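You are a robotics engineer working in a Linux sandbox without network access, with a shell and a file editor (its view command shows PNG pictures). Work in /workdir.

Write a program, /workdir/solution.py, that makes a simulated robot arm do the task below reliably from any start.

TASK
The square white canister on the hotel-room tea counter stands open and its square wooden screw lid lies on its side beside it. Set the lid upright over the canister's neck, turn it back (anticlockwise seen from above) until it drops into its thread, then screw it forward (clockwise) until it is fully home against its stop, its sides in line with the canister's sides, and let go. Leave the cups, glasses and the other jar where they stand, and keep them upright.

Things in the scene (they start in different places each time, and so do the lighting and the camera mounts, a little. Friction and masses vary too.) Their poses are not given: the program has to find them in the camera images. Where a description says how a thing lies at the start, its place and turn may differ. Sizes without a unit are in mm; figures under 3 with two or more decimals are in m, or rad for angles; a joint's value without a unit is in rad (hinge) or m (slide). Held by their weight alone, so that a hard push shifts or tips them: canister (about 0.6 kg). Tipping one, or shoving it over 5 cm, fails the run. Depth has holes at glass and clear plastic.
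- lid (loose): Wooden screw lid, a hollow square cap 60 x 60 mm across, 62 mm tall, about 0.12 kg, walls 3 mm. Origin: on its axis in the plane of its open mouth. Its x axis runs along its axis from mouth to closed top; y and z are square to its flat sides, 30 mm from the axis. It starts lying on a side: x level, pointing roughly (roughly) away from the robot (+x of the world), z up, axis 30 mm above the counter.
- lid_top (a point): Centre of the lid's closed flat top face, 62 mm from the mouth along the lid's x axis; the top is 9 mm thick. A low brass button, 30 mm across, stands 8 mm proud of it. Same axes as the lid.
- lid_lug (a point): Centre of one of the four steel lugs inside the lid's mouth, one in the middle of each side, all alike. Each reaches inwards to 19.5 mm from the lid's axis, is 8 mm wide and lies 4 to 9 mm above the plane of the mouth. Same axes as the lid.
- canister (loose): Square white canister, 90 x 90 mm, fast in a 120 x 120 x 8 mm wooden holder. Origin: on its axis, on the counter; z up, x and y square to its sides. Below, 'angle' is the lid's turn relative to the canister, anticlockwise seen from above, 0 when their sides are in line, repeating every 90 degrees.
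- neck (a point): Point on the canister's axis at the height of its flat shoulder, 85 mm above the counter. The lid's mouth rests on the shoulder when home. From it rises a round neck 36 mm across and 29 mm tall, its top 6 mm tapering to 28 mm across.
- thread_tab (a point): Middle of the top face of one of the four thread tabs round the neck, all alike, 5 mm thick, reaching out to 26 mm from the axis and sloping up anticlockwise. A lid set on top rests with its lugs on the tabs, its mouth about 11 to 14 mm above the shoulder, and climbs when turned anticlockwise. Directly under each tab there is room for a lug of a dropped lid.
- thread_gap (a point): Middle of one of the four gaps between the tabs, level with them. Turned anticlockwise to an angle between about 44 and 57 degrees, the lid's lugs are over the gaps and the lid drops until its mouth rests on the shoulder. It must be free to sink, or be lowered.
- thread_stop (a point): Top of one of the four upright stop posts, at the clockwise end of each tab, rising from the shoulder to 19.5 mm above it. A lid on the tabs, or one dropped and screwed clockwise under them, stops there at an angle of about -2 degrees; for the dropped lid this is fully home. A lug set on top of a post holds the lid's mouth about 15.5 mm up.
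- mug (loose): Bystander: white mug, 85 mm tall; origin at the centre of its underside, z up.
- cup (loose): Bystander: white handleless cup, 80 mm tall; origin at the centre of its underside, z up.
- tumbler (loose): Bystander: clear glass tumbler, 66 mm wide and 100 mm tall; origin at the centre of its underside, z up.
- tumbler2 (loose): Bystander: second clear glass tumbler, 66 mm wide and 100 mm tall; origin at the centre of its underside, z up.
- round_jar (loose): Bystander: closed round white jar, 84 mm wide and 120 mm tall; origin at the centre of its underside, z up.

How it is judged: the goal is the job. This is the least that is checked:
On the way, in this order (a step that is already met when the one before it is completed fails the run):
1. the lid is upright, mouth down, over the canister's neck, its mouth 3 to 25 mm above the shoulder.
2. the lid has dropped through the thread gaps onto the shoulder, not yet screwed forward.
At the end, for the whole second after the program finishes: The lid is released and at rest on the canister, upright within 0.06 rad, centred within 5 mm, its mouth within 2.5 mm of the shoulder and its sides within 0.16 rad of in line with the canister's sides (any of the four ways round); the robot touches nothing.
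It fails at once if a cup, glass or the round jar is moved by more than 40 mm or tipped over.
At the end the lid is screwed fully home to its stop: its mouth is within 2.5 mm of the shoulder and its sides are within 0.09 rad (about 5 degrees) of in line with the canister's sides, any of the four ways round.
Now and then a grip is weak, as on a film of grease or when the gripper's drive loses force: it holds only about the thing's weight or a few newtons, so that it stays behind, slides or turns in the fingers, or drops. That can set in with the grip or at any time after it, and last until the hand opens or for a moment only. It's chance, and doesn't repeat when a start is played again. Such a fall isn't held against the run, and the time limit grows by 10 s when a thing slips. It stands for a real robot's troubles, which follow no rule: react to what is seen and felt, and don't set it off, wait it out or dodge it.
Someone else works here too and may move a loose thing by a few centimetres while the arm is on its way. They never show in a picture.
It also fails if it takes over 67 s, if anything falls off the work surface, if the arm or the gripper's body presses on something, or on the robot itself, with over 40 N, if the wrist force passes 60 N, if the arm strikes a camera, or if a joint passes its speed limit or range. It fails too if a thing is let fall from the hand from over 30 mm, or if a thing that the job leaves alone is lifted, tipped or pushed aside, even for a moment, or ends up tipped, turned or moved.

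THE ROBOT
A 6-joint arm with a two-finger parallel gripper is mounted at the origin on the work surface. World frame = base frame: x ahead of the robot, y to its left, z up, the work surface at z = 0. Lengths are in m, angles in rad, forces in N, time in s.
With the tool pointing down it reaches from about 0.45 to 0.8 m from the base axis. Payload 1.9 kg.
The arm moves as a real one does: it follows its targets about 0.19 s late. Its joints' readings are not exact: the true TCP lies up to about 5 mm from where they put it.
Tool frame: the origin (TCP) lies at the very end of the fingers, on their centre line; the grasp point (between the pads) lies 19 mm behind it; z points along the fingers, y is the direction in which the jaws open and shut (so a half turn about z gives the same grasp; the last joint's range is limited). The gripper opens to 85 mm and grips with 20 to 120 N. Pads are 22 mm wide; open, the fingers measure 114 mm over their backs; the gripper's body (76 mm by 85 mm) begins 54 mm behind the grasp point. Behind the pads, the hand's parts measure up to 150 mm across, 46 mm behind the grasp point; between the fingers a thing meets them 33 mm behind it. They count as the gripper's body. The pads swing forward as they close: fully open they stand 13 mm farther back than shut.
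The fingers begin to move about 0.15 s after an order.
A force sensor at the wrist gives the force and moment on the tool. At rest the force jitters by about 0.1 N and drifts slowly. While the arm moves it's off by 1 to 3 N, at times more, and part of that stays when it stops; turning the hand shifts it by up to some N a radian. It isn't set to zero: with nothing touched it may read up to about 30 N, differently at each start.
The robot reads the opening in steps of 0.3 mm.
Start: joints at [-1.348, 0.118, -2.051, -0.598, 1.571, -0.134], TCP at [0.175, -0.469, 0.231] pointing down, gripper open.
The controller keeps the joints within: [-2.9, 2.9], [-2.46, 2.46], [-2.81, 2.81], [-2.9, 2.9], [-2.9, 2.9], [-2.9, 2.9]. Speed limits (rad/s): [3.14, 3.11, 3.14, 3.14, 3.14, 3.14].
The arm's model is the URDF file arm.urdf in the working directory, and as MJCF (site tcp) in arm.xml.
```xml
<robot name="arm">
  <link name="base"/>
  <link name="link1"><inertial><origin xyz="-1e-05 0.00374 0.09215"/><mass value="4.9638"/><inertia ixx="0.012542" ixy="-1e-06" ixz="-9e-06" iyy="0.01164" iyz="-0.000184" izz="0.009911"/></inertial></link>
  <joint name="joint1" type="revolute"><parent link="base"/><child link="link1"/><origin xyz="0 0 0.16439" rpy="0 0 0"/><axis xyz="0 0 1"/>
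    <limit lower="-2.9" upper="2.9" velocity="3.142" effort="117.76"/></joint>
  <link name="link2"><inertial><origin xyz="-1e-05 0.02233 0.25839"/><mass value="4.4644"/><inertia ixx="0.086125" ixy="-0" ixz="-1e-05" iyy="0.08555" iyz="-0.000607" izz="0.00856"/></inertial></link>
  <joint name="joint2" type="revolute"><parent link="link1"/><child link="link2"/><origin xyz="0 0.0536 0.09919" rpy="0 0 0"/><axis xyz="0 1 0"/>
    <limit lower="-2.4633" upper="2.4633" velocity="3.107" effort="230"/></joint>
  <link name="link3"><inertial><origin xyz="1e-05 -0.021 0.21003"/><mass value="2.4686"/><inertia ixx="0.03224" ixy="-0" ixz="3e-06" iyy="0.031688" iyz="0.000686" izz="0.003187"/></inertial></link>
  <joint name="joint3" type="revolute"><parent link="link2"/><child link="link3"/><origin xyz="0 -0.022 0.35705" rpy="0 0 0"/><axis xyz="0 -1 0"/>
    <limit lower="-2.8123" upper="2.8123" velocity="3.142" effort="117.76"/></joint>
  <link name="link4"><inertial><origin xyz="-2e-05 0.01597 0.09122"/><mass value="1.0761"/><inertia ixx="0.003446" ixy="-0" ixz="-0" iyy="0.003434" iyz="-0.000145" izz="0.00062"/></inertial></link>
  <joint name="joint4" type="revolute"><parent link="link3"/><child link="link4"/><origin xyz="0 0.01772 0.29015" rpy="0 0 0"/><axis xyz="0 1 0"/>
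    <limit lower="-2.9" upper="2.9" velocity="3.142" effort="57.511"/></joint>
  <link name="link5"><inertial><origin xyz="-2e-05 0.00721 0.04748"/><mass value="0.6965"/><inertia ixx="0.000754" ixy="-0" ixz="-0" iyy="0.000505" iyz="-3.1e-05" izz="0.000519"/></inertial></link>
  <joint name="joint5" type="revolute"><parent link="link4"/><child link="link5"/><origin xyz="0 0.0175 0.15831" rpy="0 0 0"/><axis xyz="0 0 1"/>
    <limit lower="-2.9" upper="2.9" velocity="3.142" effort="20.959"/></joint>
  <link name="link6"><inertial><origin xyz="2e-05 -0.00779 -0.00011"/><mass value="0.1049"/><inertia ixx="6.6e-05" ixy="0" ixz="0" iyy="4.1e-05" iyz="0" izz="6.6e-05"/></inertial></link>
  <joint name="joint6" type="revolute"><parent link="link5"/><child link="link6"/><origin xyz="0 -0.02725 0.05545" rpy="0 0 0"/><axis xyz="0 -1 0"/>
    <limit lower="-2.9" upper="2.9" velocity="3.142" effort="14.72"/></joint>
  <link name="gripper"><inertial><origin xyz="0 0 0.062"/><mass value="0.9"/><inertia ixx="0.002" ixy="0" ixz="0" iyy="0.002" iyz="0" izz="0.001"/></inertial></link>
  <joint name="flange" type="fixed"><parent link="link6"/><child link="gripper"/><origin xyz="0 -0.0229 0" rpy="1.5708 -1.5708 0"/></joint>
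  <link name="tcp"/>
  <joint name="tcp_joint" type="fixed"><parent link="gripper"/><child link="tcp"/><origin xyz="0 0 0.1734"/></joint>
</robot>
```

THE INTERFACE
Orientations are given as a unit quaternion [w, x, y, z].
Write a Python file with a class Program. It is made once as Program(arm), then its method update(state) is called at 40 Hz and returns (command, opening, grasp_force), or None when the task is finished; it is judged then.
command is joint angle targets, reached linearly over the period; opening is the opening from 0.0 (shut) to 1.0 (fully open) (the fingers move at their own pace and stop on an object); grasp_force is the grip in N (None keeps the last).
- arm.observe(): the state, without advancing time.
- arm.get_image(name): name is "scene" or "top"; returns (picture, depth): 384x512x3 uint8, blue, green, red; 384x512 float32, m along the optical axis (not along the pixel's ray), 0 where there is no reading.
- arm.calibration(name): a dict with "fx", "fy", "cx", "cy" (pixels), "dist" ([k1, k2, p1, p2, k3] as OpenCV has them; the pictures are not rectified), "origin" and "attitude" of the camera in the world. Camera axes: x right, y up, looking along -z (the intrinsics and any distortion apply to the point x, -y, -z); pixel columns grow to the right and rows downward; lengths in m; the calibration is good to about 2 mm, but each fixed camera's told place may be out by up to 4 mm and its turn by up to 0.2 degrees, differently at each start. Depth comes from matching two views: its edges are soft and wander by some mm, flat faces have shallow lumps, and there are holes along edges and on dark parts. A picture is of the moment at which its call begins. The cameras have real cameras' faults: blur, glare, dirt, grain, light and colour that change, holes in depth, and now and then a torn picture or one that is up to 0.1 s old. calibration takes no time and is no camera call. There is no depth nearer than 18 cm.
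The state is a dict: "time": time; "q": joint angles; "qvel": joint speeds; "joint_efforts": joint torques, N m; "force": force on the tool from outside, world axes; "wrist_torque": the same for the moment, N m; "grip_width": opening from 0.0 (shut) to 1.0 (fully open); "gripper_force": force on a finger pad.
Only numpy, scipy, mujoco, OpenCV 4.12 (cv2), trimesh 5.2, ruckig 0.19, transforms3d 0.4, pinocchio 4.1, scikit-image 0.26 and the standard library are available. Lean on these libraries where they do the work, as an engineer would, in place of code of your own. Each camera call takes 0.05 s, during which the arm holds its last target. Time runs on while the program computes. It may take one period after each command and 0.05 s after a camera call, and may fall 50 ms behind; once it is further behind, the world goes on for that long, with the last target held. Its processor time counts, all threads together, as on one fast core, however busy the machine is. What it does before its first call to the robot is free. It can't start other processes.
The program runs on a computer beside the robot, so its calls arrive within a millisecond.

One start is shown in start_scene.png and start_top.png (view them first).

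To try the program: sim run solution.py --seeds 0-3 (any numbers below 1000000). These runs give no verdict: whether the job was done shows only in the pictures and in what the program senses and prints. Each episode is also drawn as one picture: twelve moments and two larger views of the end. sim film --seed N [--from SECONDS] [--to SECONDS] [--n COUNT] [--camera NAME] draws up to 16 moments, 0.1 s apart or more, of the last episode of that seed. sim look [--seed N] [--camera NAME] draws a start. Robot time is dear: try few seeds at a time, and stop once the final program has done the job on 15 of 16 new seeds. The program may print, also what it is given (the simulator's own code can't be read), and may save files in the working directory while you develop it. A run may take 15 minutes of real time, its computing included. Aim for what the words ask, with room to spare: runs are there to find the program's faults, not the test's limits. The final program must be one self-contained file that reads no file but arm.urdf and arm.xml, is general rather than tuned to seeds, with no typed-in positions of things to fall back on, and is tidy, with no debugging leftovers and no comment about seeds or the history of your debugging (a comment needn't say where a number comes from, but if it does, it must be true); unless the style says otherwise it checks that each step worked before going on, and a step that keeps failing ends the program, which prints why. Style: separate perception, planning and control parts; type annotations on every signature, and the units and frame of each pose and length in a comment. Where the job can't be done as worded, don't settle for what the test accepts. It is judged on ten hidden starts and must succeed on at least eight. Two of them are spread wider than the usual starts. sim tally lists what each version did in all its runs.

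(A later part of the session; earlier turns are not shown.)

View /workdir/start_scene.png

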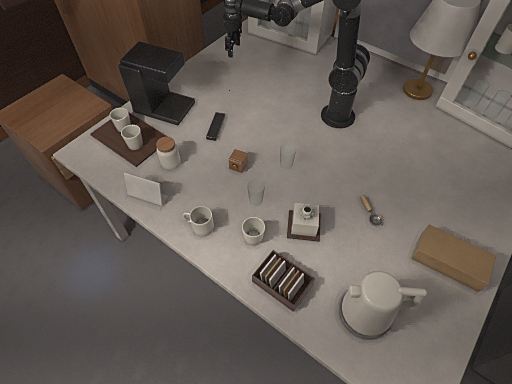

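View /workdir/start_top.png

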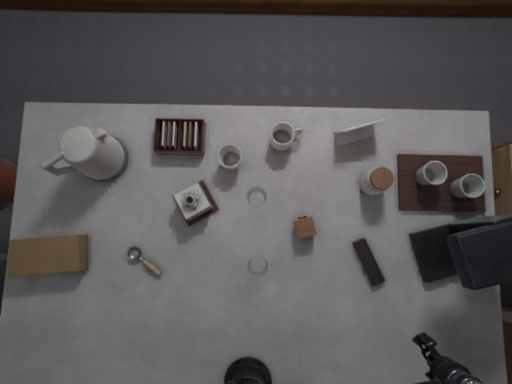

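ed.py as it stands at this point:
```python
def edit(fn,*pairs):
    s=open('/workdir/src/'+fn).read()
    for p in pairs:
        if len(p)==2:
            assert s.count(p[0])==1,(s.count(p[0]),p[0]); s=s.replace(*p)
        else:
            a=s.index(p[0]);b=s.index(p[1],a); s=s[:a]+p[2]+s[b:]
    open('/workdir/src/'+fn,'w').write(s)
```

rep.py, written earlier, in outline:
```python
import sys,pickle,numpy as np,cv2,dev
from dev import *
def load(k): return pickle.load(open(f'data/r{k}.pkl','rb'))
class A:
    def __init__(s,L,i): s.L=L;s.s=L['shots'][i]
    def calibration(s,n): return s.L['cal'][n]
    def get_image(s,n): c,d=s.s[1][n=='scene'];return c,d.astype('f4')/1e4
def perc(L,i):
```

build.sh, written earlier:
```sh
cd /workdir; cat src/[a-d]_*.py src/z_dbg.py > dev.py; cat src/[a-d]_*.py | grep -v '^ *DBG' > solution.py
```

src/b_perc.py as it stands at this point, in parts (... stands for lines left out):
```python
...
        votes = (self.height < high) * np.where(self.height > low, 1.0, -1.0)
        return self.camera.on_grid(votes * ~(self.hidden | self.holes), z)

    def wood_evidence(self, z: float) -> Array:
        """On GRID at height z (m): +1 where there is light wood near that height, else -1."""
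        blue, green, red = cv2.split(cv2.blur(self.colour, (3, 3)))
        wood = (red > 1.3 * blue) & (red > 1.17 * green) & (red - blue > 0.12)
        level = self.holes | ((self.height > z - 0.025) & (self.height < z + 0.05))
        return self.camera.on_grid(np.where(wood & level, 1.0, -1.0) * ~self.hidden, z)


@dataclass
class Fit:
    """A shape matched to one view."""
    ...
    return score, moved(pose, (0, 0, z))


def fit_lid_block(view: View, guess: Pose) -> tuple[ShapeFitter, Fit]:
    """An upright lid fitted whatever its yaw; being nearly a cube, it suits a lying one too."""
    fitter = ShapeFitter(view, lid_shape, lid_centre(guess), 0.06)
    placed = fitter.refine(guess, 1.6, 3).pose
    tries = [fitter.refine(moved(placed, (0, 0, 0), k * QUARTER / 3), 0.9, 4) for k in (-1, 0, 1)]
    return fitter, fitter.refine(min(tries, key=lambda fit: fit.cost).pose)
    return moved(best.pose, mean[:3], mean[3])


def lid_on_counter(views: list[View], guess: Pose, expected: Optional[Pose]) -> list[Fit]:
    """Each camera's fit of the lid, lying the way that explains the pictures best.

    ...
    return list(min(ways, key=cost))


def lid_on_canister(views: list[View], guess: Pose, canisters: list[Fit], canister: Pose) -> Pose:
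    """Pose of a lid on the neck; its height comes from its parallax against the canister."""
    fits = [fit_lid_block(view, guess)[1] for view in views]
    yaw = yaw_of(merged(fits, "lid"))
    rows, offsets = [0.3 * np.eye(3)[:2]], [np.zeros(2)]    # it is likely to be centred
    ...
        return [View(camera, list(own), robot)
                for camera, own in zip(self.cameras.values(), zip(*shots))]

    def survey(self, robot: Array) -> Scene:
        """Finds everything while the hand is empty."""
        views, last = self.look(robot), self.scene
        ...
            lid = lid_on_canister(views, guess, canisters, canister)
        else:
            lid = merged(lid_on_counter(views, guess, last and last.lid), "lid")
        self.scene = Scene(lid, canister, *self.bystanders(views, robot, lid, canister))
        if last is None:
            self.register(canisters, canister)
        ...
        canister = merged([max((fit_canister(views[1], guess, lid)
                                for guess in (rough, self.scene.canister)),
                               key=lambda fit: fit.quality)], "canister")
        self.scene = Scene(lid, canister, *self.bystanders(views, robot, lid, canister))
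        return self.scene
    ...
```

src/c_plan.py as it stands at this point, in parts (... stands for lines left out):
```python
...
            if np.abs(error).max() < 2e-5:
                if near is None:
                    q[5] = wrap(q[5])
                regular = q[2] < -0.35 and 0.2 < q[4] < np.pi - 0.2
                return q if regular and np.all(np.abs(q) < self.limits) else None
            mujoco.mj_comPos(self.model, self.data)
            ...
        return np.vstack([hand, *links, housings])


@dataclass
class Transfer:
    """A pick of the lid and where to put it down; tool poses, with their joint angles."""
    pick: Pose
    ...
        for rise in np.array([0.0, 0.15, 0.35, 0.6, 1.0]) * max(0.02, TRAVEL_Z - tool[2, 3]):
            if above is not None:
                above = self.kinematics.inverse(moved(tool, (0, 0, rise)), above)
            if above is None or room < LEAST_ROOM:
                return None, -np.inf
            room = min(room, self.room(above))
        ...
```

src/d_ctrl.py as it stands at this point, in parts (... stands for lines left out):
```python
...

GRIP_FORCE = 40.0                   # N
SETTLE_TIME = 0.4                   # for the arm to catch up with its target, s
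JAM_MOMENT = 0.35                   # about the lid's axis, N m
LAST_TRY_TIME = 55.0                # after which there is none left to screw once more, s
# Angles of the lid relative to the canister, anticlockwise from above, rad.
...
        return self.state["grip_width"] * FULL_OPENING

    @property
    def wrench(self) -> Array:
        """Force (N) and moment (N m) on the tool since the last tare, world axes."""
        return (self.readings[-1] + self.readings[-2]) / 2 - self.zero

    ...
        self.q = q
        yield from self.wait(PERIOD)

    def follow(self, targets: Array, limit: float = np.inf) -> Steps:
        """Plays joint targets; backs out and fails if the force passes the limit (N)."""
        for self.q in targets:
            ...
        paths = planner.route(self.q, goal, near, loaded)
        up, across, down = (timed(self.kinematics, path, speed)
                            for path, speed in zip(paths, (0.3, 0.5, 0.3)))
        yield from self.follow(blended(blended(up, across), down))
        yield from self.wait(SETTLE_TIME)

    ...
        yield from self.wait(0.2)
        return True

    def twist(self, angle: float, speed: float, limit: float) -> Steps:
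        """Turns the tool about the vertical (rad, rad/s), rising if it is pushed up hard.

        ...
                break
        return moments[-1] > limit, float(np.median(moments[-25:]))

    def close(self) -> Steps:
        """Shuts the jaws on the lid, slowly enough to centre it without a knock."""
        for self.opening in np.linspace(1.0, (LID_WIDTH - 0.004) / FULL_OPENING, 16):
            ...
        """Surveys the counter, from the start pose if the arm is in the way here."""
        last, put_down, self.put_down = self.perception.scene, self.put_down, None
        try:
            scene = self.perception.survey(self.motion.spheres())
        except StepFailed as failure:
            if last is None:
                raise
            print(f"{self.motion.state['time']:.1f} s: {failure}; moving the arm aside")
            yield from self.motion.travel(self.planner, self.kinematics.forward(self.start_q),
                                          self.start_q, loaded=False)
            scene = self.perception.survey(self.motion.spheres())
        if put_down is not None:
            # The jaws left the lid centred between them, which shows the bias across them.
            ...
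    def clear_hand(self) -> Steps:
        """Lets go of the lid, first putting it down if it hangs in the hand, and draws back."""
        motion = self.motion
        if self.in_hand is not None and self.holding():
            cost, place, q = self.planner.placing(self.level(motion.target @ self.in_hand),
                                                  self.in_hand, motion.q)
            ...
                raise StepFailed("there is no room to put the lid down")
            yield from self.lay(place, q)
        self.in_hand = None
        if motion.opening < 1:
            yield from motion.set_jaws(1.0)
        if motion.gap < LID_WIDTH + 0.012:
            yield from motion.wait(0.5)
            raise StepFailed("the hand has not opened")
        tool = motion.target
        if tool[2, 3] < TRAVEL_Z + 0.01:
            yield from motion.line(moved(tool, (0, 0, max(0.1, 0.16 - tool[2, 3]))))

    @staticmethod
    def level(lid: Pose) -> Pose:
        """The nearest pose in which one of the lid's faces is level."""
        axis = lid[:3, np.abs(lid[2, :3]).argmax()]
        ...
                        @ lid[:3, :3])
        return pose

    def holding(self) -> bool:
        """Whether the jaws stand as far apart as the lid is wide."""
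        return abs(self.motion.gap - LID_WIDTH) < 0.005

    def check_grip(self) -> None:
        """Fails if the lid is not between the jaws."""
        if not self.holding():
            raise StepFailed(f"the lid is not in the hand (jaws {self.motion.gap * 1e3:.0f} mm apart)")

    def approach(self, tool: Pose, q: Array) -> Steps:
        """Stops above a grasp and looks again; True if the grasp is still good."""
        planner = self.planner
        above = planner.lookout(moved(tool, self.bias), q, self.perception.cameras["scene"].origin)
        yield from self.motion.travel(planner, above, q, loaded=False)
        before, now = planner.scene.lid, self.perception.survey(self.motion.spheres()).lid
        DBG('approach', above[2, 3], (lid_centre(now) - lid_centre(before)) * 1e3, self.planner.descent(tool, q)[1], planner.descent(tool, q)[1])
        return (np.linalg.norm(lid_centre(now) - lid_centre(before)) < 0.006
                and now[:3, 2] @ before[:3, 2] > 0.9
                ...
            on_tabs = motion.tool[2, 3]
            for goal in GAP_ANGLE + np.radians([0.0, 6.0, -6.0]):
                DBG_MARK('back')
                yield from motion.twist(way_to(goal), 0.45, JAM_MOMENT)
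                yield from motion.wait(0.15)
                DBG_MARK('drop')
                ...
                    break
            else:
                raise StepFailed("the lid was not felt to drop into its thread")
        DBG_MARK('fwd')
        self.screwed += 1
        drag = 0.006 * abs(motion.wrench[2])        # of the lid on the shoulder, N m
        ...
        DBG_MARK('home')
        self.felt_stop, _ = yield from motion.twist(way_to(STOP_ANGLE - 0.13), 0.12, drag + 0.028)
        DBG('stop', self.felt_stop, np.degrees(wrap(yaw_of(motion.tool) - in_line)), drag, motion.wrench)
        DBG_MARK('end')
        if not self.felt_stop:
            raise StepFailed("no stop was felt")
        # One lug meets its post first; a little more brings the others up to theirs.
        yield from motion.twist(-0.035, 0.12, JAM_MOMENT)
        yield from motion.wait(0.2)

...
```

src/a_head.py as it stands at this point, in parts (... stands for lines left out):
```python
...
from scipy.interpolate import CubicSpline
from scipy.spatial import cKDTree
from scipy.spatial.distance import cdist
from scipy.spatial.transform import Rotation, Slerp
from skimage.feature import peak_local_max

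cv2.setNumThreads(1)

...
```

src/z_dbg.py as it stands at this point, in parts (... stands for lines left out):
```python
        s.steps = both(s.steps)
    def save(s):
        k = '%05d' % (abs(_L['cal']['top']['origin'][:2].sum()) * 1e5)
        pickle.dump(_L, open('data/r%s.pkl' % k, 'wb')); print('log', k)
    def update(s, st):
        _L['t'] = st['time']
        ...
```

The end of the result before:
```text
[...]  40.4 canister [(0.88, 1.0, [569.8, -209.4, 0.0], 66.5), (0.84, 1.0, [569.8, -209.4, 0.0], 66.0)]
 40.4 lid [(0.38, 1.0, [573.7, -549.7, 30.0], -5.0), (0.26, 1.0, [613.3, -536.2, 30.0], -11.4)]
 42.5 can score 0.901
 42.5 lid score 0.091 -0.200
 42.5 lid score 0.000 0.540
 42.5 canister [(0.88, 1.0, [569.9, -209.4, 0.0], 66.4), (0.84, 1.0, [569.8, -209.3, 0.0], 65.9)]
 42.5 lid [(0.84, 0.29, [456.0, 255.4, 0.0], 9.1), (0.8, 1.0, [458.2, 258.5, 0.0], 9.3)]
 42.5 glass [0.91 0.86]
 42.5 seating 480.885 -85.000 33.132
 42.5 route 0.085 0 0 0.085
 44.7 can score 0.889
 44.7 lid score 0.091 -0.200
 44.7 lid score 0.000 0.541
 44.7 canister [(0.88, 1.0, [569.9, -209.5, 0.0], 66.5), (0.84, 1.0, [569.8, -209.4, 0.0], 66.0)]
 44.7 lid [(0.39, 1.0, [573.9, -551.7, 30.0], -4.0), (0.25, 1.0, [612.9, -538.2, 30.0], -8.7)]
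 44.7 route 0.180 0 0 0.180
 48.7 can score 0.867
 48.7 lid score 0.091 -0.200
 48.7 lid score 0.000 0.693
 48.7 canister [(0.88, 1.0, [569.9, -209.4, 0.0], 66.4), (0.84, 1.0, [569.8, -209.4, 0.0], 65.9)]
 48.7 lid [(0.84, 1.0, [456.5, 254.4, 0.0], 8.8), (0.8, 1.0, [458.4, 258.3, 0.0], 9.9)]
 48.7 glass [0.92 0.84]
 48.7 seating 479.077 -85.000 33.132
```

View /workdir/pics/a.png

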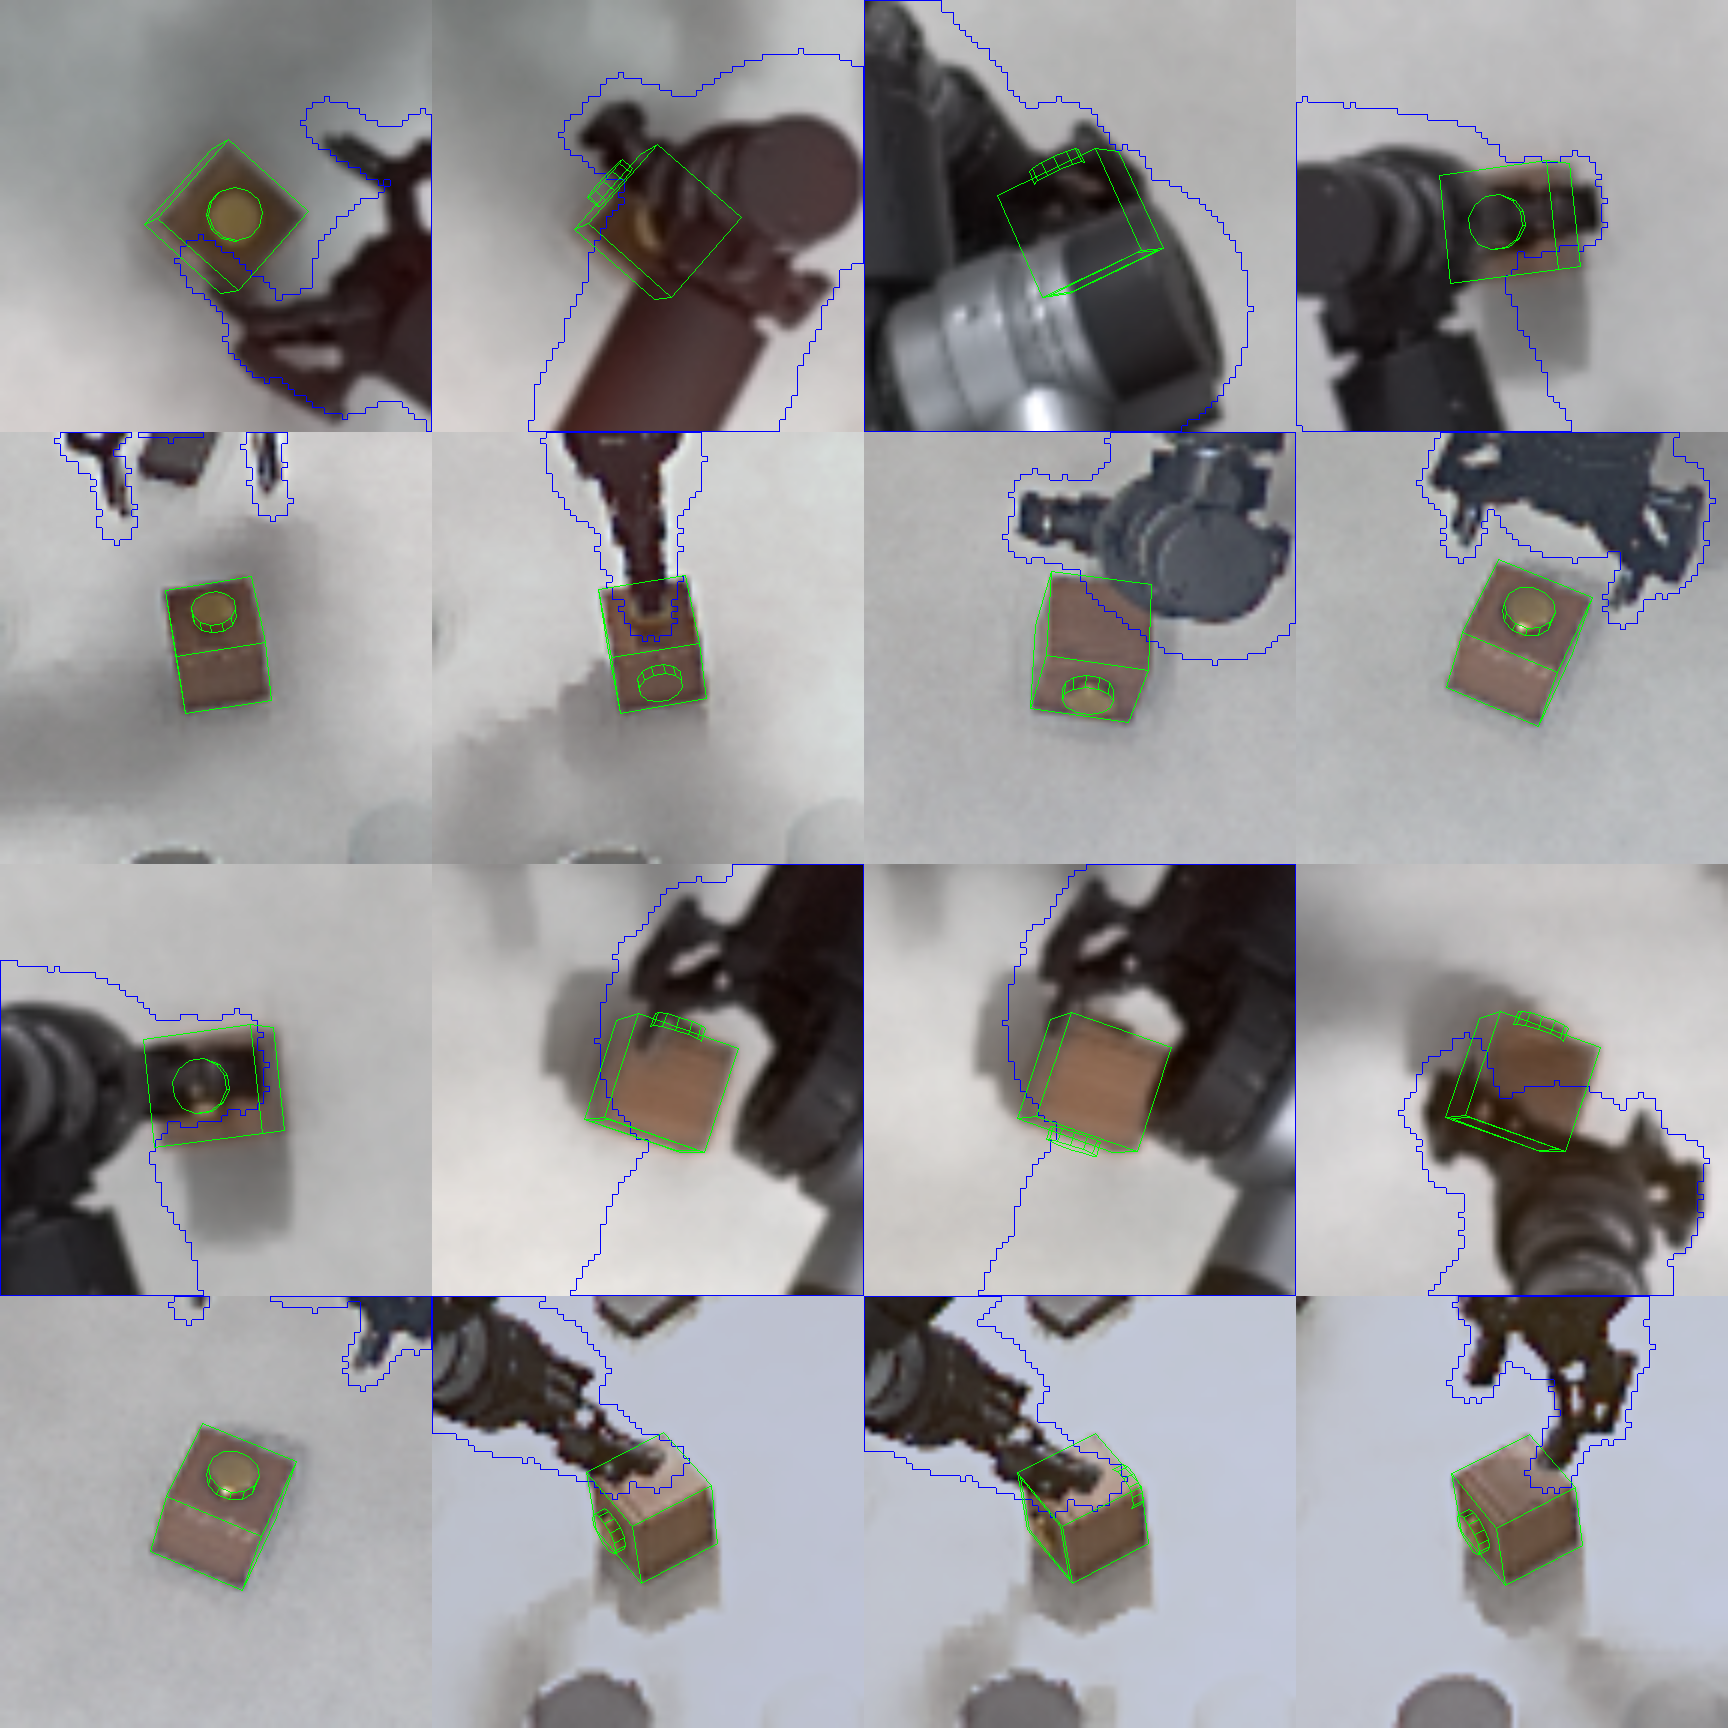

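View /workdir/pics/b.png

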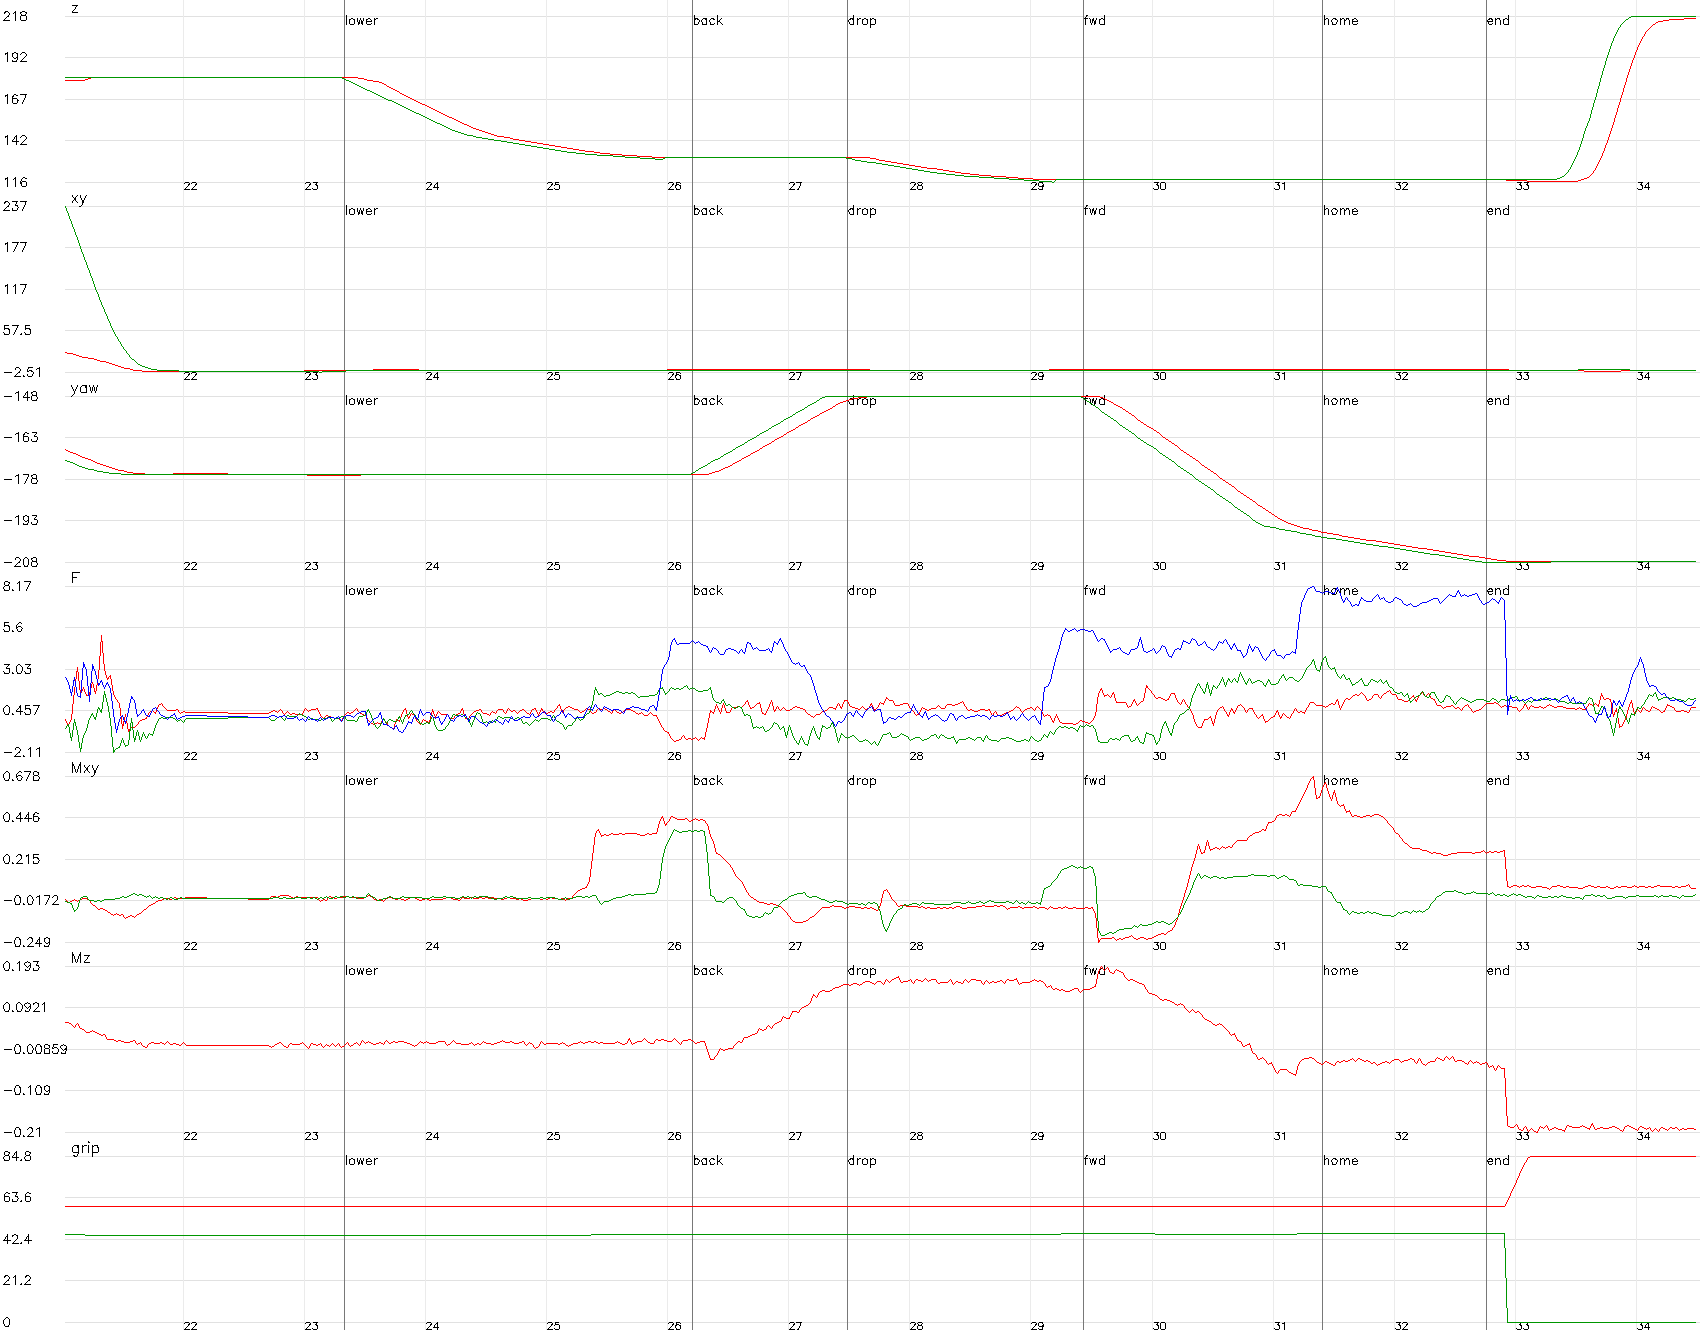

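```bash
cd /workdir; python3 - <<'E'
from ed import edit
edit('b_perc.py',
("    def wood_evidence(","@dataclass\nclass Fit",'''    def wood_evidence(self, z: float) -> Array:
        """On GRID at height z (m): +1 for wood near that height, less for other things, else -1."""
        blue, _, red = cv2.split(cv2.blur(self.colour, (3, 3)))
        wood = np.clip((red - blue) / (red + blue + 0.1) / 0.06 - 0.7, -0.2, 1.0)
        level = self.holes | ((self.height > z - 0.01) & (self.height < z + 0.05))
        return self.camera.on_grid(np.where(level, wood, -1.0) * ~self.hidden, z)


'''),
('''def fit_lid_block(view: View, guess: Pose) -> tuple[ShapeFitter, Fit]:
    """An upright lid fitted whatever its yaw; being nearly a cube, it suits a lying one too."""
    fitter = ShapeFitter(view, lid_shape, lid_centre(guess), 0.06)
''','''def fit_lid_block(view: View, guess: Pose, canister: Pose) -> tuple[ShapeFitter, Fit]:
    """An upright lid fitted whatever its yaw; being nearly a cube, it suits a lying one too."""
    behind = (guess[2, 3] < SHOULDER_Z
              and (canister - guess)[:2, 3] @ (view.camera.origin - guess[:3, 3])[:2] > 0)
    cover = apply(canister, np.vstack([f[0] for f in CANISTER_FACES])) if behind else None
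    fitter = ShapeFitter(view, lid_shape, lid_centre(guess), 0.06, cover)
'''),
("def lid_on_counter(","def lid_on_canister",'''def lid_on_counter(views: list[View], canister: Pose, expected: Optional[Pose],
                   fussy: bool) -> Pose:
    """Pose of the lid anywhere on the counter, lying the way that explains the pictures best.

    The expected pose gets the benefit of the doubt. If fussy, any other counts only when both
    cameras have a good sight of it.
    """
    allowed = np.linalg.norm(GRID, axis=-1) < 0.85
    for _ in range(3):
        score, guess = spot_lid(views, 0.0, allowed)
        blocks = [fit_lid_block(view, guess, canister) for view in views]
        best = max((fit for _, fit in blocks), key=lambda fit: fit.trust)
        if score > 0.45 and best.trust:
            break
        allowed &= np.linalg.norm(GRID - guess[:2, 3], axis=-1) > LID_WIDTH
    else:
        raise StepFailed("the lid is not to be seen")

    def as_expected(fits: Sequence[Fit]) -> bool:
        return (expected is not None and fits[0].pose[:3, 2] @ expected[:3, 2] > 0.75
                and np.linalg.norm(lid_centre(expected) - lid_centre(guess)) < 0.05)

    def cost(fits: Sequence[Fit]) -> float:
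        DBG('way', [round(fit.cost) for fit in fits], as_expected(fits), level=2)
        return (sum(fit.cost * block.in_sight ** 2 for fit, (_, block) in zip(fits, blocks))
                - 15.0 * as_expected(fits))

    ways = zip(*([fitter.refine(pose, rounds=2)
                  for pose in resting_lids(*block.pose[:2, 3], yaw_of(best.pose))]
                 for fitter, block in blocks))
    fits = min(ways, key=cost)
    if fussy and not as_expected(fits) and min(fit.in_sight for fit in fits) < 0.8:
        raise StepFailed("the lid is partly hidden")
    return merged(fits, "lid")


def lid_again(views: list[View], canister: Pose, last: Pose) -> Pose:
    """Pose of a lid on the counter that may have been slid from its last one, but not tipped."""
    score, guess = spot_lid(views, 0.0, np.linalg.norm(GRID - lid_centre(last)[:2], axis=-1) < 0.08)
    if score < 0.35:
        raise StepFailed("the lid is no longer to be seen")
    fits = []
    for view in views:
        fitter, block = fit_lid_block(view, guess, canister)
        pose = moved(last, (0, 0, 0), wrap(yaw_of(block.pose) - yaw_of(last), QUARTER))
        fits.append(fitter.refine(moved(pose, (block.pose[:3, 3] - lid_centre(pose)) * [1, 1, 0])))
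    return merged(fits, "lid")


'''),
("fit_lid_block(view, guess)[1]","fit_lid_block(view, guess, canister)[1]"),
("    def survey(self","        self.scene = Scene(lid, canister, *self.by",'''    def survey(self, robot: Array, untouched: bool = False, fussy: bool = False) -> Scene:
        """Finds everything while the hand is empty.

        untouched: the robot has not handled the lid since the last look. fussy: see lid_on_counter.
        """
        views, last = self.look(robot), self.scene
        rough = spot_canister(views, last and last.canister)
        over_neck = np.linalg.norm(GRID - rough[:2, 3], axis=-1) < 0.04
        score, guess = spot_lid(views, SHOULDER_Z + 0.006, over_neck)
        on_canister = score > 0.5
        canisters = [fit_canister(view, rough, guess if on_canister else None) for view in views]
        canister = merged(canisters, "canister")
        if on_canister:
            lid = lid_on_canister(views, guess, canisters, canister)
        elif untouched:
            lid = lid_again(views, canister, last.lid)
        else:
            lid = lid_on_counter(views, canister, last and last.lid, fussy)
'''),
)
edit('c_plan.py',
("regular = q[2] < -0.35","regular = q[2] < -0.25"),
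("            if above is None or room < LEAST_ROOM:","            if above is None or above[2] > -0.55 or room < LEAST_ROOM:     # some reach to spare"),
)
edit('d_ctrl.py',
("    def follow(","    def line(",'''    def follow(self, targets: Array, limit: float = np.inf, loaded: bool = False) -> Steps:
        """Plays joint targets. Fails if the force passes the limit (N) or the load is lost."""
        for index, self.q in enumerate(targets):
            yield from self.wait(PERIOD)
            if np.linalg.norm(self.wrench[:3]) > limit:
                back = straight_path(self.kinematics, self.q, moved(self.tool, (0, 0, 0.005)))
                yield from self.follow(back[2::2])
                raise StepFailed("the hand met something on its way down")
            if loaded and not self.holding:
                braking = np.minimum(index + np.cumsum(np.linspace(1, 0, 10)), len(targets) - 1)
                yield from self.follow(CubicSpline(np.arange(len(targets)), targets)(braking))
                raise StepFailed("the lid has slipped out of the hand")

'''),
("blended(blended(up, across), down))","blended(blended(up, across), down), loaded=loaded)"),
('''    @property
    def wrench(''','''    @property
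    def holding(self) -> bool:
        """Whether the jaws stand as far apart as the lid is wide."""
        return abs(self.gap - LID_WIDTH) < 0.005

    @property
    def wrench('''),
("    def holding(self) -> bool:\n        \"\"\"Whether the jaws stand as far apart as the lid is wide.\"\"\"\n        return abs(self.motion.gap","    def approach",'''    def check_grip(self) -> None:
        """Fails if the lid is not between the jaws."""
        if not self.motion.holding:
            raise StepFailed(f"the lid is not gripped (jaws {self.motion.gap * 1e3:.0f} mm apart)")

'''),
("and self.holding():","and motion.holding:"),
('''        if motion.opening < 1:
            yield from motion.set_jaws(1.0)
        if motion.gap < LID_WIDTH + 0.012:
            yield from motion.wait(0.5)
            raise StepFailed("the hand has not opened")
        tool = motion.target
        if tool[2, 3] < TRAVEL_Z + 0.01:
            yield from motion.line(moved(tool, (0, 0, max(0.1, 0.16 - tool[2, 3]))))
''','''        if motion.opening < 1:
            yield from motion.set_jaws(1.0)
        if motion.gap < LID_WIDTH + 0.012:
            yield from motion.wait(0.5)
            raise StepFailed("the hand has not opened")
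        tool = motion.target
        # A hand that points straight down may be over the canister, and has the reach to go higher.
        rise = TRAVEL_Z + 0.05 * (tool[2, 2] < -0.99) - tool[2, 3]
        if rise > 0.005:
            yield from motion.line(moved(tool, (0, 0, rise)))
'''),
('''        try:
            scene = self.perception.survey(self.motion.spheres())''','''        try:
            scene = self.perception.survey(self.motion.spheres(), fussy=last is not None)'''),
('''        before, now = planner.scene.lid, self.perception.survey(self.motion.spheres()).lid
''','''        before = planner.scene.lid
        now = self.perception.survey(self.motion.spheres(), untouched=True).lid
'''),
("    def twist(","    def close(",'''    def twist(self, angle: float, speed: float, limit: Callable[[float], float]) -> Steps:
        """Turns the tool about the vertical (rad, rad/s), rising if it is pushed up hard.

        Ends early if the resisting moment passes the limit (N m), a function of the last joint's
        angle. Returns whether it did, and rows of that angle and the moment along the way.
        """
        tool, record, ended = self.target, [], False
        ceiling, count = tool[2, 3] + 0.004, int(abs(angle) / (speed * PERIOD)) + 1
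        while len(record) < count and not ended:
            pushed_up = self.wrench[2] > 12.0 and tool[2, 3] < ceiling
            tool = moved(tool, (0, 0, 0.003 * PERIOD * pushed_up), angle / count)
            yield from self.servo(tool)
            joint, moment = self.state["q"][5], -np.sign(angle) * self.wrench[5]
            record.append((joint, moment))
            ended = moment > limit(joint)
        return ended, np.array(record)

'''),
("JAM_MOMENT = 0.35                   # about the lid's axis, N m","JAM_MOMENT = 0.6                    # about the lid's axis, N m\nSTOP_MOMENT = 0.03                  # rise in it that marks the stop, N m"),
("twist(way_to(goal), 0.45, JAM_MOMENT)","twist(way_to(goal), 0.45, lambda _: JAM_MOMENT)"),
("twist(-0.035, 0.12, JAM_MOMENT)","twist(-0.035, 0.12, lambda _: JAM_MOMENT)"),
("        DBG_MARK('fwd')","        DBG_MARK('end')",'''        elif angle < SEAT_ANGLE:    # a run-up is needed to tell the stop from the drag
            yield from motion.twist(way_to(SEAT_ANGLE), 0.45, lambda _: JAM_MOMENT)
            yield from motion.wait(0.15)
        DBG_MARK('fwd')
        self.screwed += 1
        jammed, run = yield from motion.twist(way_to(STOP_ANGLE + 0.09), 0.45, lambda _: JAM_MOMENT)
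        if jammed:
            raise StepFailed("the lid jammed short of its stop")
        _, run_in = yield from motion.twist(way_to(STOP_ANGLE + 0.04), 0.2, lambda _: JAM_MOMENT)
        # The lid's drag and the sensor's drift with the hand's turn make a straight line together.
        joints, moments = np.vstack([run[9:], run_in])[-45:].T
        drag = np.poly1d(siegelslopes(moments, joints)[:2])
        DBG_MARK('home')
        self.felt_stop, _ = yield from motion.twist(way_to(STOP_ANGLE - 0.13), 0.12,
                                                    drag + STOP_MOMENT)
        DBG('stop', self.felt_stop, np.degrees(wrap(yaw_of(motion.tool) - in_line)), drag.c, motion.wrench)
'''),
)
edit('a_head.py',("import Rotation, Slerp\n","import Rotation, Slerp\nfrom scipy.stats import siegelslopes\n"))
E
sh build.sh; cat > reg.py <<'E'
from rep import *
import glob,io,contextlib
for f in (['data/r%s.pkl'%k for k in sys.argv[1:]] or sorted(glob.glob('data/r*.pkl'))):
    L=load(f[6:-4]);print(f)
    for i,s in enumerate(L['shots'][:9]):
        tx=[x for x in L['txt'] if abs(float(x[:5])-s[0])<.06]
        if any('held lid' in x for x in tx): continue
        P,r=perc(L,i);dev._L['txt']=[];low=r[:,2][:20].min()<.15
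        try: sc=P.survey(r,untouched=low,fussy=i>0);res=(lid_centre(sc.lid)*1e3).round(1),sc.lid[:3,2].round(2)
        except StepFailed as e: res=(e,)
        print(' ',i,round(s[0],1),int(low),[x.split()[-1] for x in dev._L['txt'] if 'lid score' in x],*res)
E
python3 reg.py
```

```text
data/r45808.pkl
  0 0.1 0 ['-0.175', '0.850'] [ 565.5 -216.1   30. ] [ 0.97 -0.26  0.  ]
  1 3.6 1 ['-0.193', '0.601'] [ 567.3 -218.1   30. ] [ 0.97 -0.24  0.  ]
  2 14.0 0 ['-0.183', '0.870'] [ 554.  -221.8   31. ] [0. 0. 1.]
  3 17.0 1 ['-0.181', '0.707'] [ 554.6 -224.1   31. ] [0. 0. 1.]
  4 19.1 0 ['-0.180', '0.828'] the lid is partly hidden
  5 21.1 1 ['-0.184', '0.708'] [ 554.6 -224.2   31. ] [0. 0. 1.]
  6 23.2 0 ['-0.190', '0.824'] the lid is partly hidden
  7 25.2 1 ['-0.191', '0.705'] [ 554.5 -224.2   31. ] [0. 0. 1.]
  8 27.3 0 ['-0.169', '0.829'] the lid is partly hidden
data/r45978.pkl
  0 0.1 0 ['-0.174', '0.912'] [453.6 267.1  30. ] [0.89 0.46 0.  ]
  1 4.5 1 ['-0.195', '0.784'] [453.8 268.4  30. ] [0.89 0.46 0.  ]
  2 6.5 0 ['-0.193', '0.834'] [454.5 268.6  30. ] [0.89 0.46 0.  ]
  3 8.6 1 ['-0.191', '0.773'] [453.9 268.3  30. ] [0.89 0.46 0.  ]
  4 10.5 0 ['-0.183', '0.840'] [454.5 268.6  30. ] [0.89 0.46 0.  ]
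  5 12.7 1 ['-0.182', '0.807'] [454.4 268.3  30. ] [0.88 0.47 0.  ]
  6 14.7 0 ['-0.181', '0.846'] [454.4 268.4  30. ] [0.89 0.46 0.  ]
  7 16.9 1 ['-0.192', '0.769'] [453.9 268.3  30. ] [0.89 0.46 0.  ]
  8 27.5 0 ['-0.182', '0.840'] [457.6 258.2  31. ] [0. 0. 1.]
data/r47609.pkl
  0 0.1 0 ['-0.187', '0.918'] [601.2 152.6  30. ] [0.99 0.15 0.  ]
  1 4.1 1 ['-0.176', '0.766'] [580.8 141.4  30. ] [0.99 0.15 0.  ]
  2 6.1 1 ['-0.180', '0.853'] [582.6 142.1  30. ] [0.99 0.15 0.  ]
  3 15.7 0 ['-0.187', '0.862'] [580.8 202.7  31. ] [0. 0. 1.]
  4 18.9 1 ['-0.191', '0.838'] [582.  203.4  31. ] [0. 0. 1.]
  6 36.0 0 ['0.843'] [ 583.5 -128.5  115.7] [0. 0. 1.]
  7 38.9 0 ['0.901'] [ 581.8 -128.1  113.3] [0. 0. 1.]
data/r49061.pkl
  0 0.1 0 ['-0.173', '0.908'] [570.3 219.5  30. ] [ 0.73 -0.68  0.  ]
  1 4.4 1 ['-0.177', '0.734'] [569.6 220.5  30. ] [ 0.72 -0.69  0.  ]
  2 13.5 0 ['-0.178', '0.839'] [578.5 216.7  31. ] [0. 0. 1.]
  3 16.6 1 ['-0.187', '0.866'] [579.2 219.3  31. ] [0. 0. 1.]
  5 34.5 0 ['0.855'] [ 545.3 -257.8  113.7] [0. 0. 1.]
  6 36.3 0 ['0.694'] [ 545.2 -257.9  113.9] [0. 0. 1.]
  7 41.3 0 ['0.838'] [ 545.3 -259.3  113.8] [0. 0. 1.]
  8 44.0 0 ['0.919'] [ 544.5 -259.4  113.2] [0. 0. 1.]
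data/r49192.pkl
  0 0.1 0 ['-0.194', '0.931'] [ 508.7 -137.4   30. ] [ 0.98 -0.18  0.  ]
  1 3.5 1 ['-0.192', '0.712'] [ 508.9 -138.5   30. ] [ 0.98 -0.17  0.  ]
  2 13.3 0 ['-0.188', '0.921'] [ 499.5 -141.1   31. ] [0. 0. 1.]
  3 16.4 1 ['-0.191', '0.716'] [ 500.  -141.8   31. ] [0. 0. 1.]
  5 34.0 0 ['0.810'] [400.6 240.9 114.7] [0. 0. 1.]
  6 37.4 0 ['0.915'] [401.2 241.1 115.6] [0. 0. 1.]
data/r50836.pkl
  0 0.1 0 ['-0.186', '0.920'] [ 549.3 -280.    30. ] [ 0.95 -0.3   0.  ]
  1 4.0 1 ['-0.175', '0.785'] [ 558.2 -268.    30. ] [ 0.96 -0.29  0.  ]
  2 5.9 1 ['-0.178', '0.669'] [ 558.2 -268.1   30. ] [ 0.96 -0.29  0.  ]
  3 10.1 1 ['-0.184', '0.804'] [ 558.8 -267.1   30. ] [-0.94  0.33  0.  ]
  4 12.2 0 ['-0.192', '0.845'] [ 559.  -266.8   30. ] [ 0.95 -0.31  0.  ]
  5 16.2 1 ['-0.160', '0.658'] [ 558.2 -268.1   30. ] [ 0.96 -0.29  0.  ]
  6 20.4 1 ['-0.187', '0.795'] [ 558.9 -267.    30. ] [-0.95  0.32  0.  ]
  7 24.5 1 ['-0.184', '0.657'] [ 558.3 -268.1   30. ] [ 0.96 -0.29  0.  ]
  8 28.1 0 ['-0.196', '0.935'] [ 558.2 -267.3   30. ] [ 0.96 -0.29  0.  ]
```

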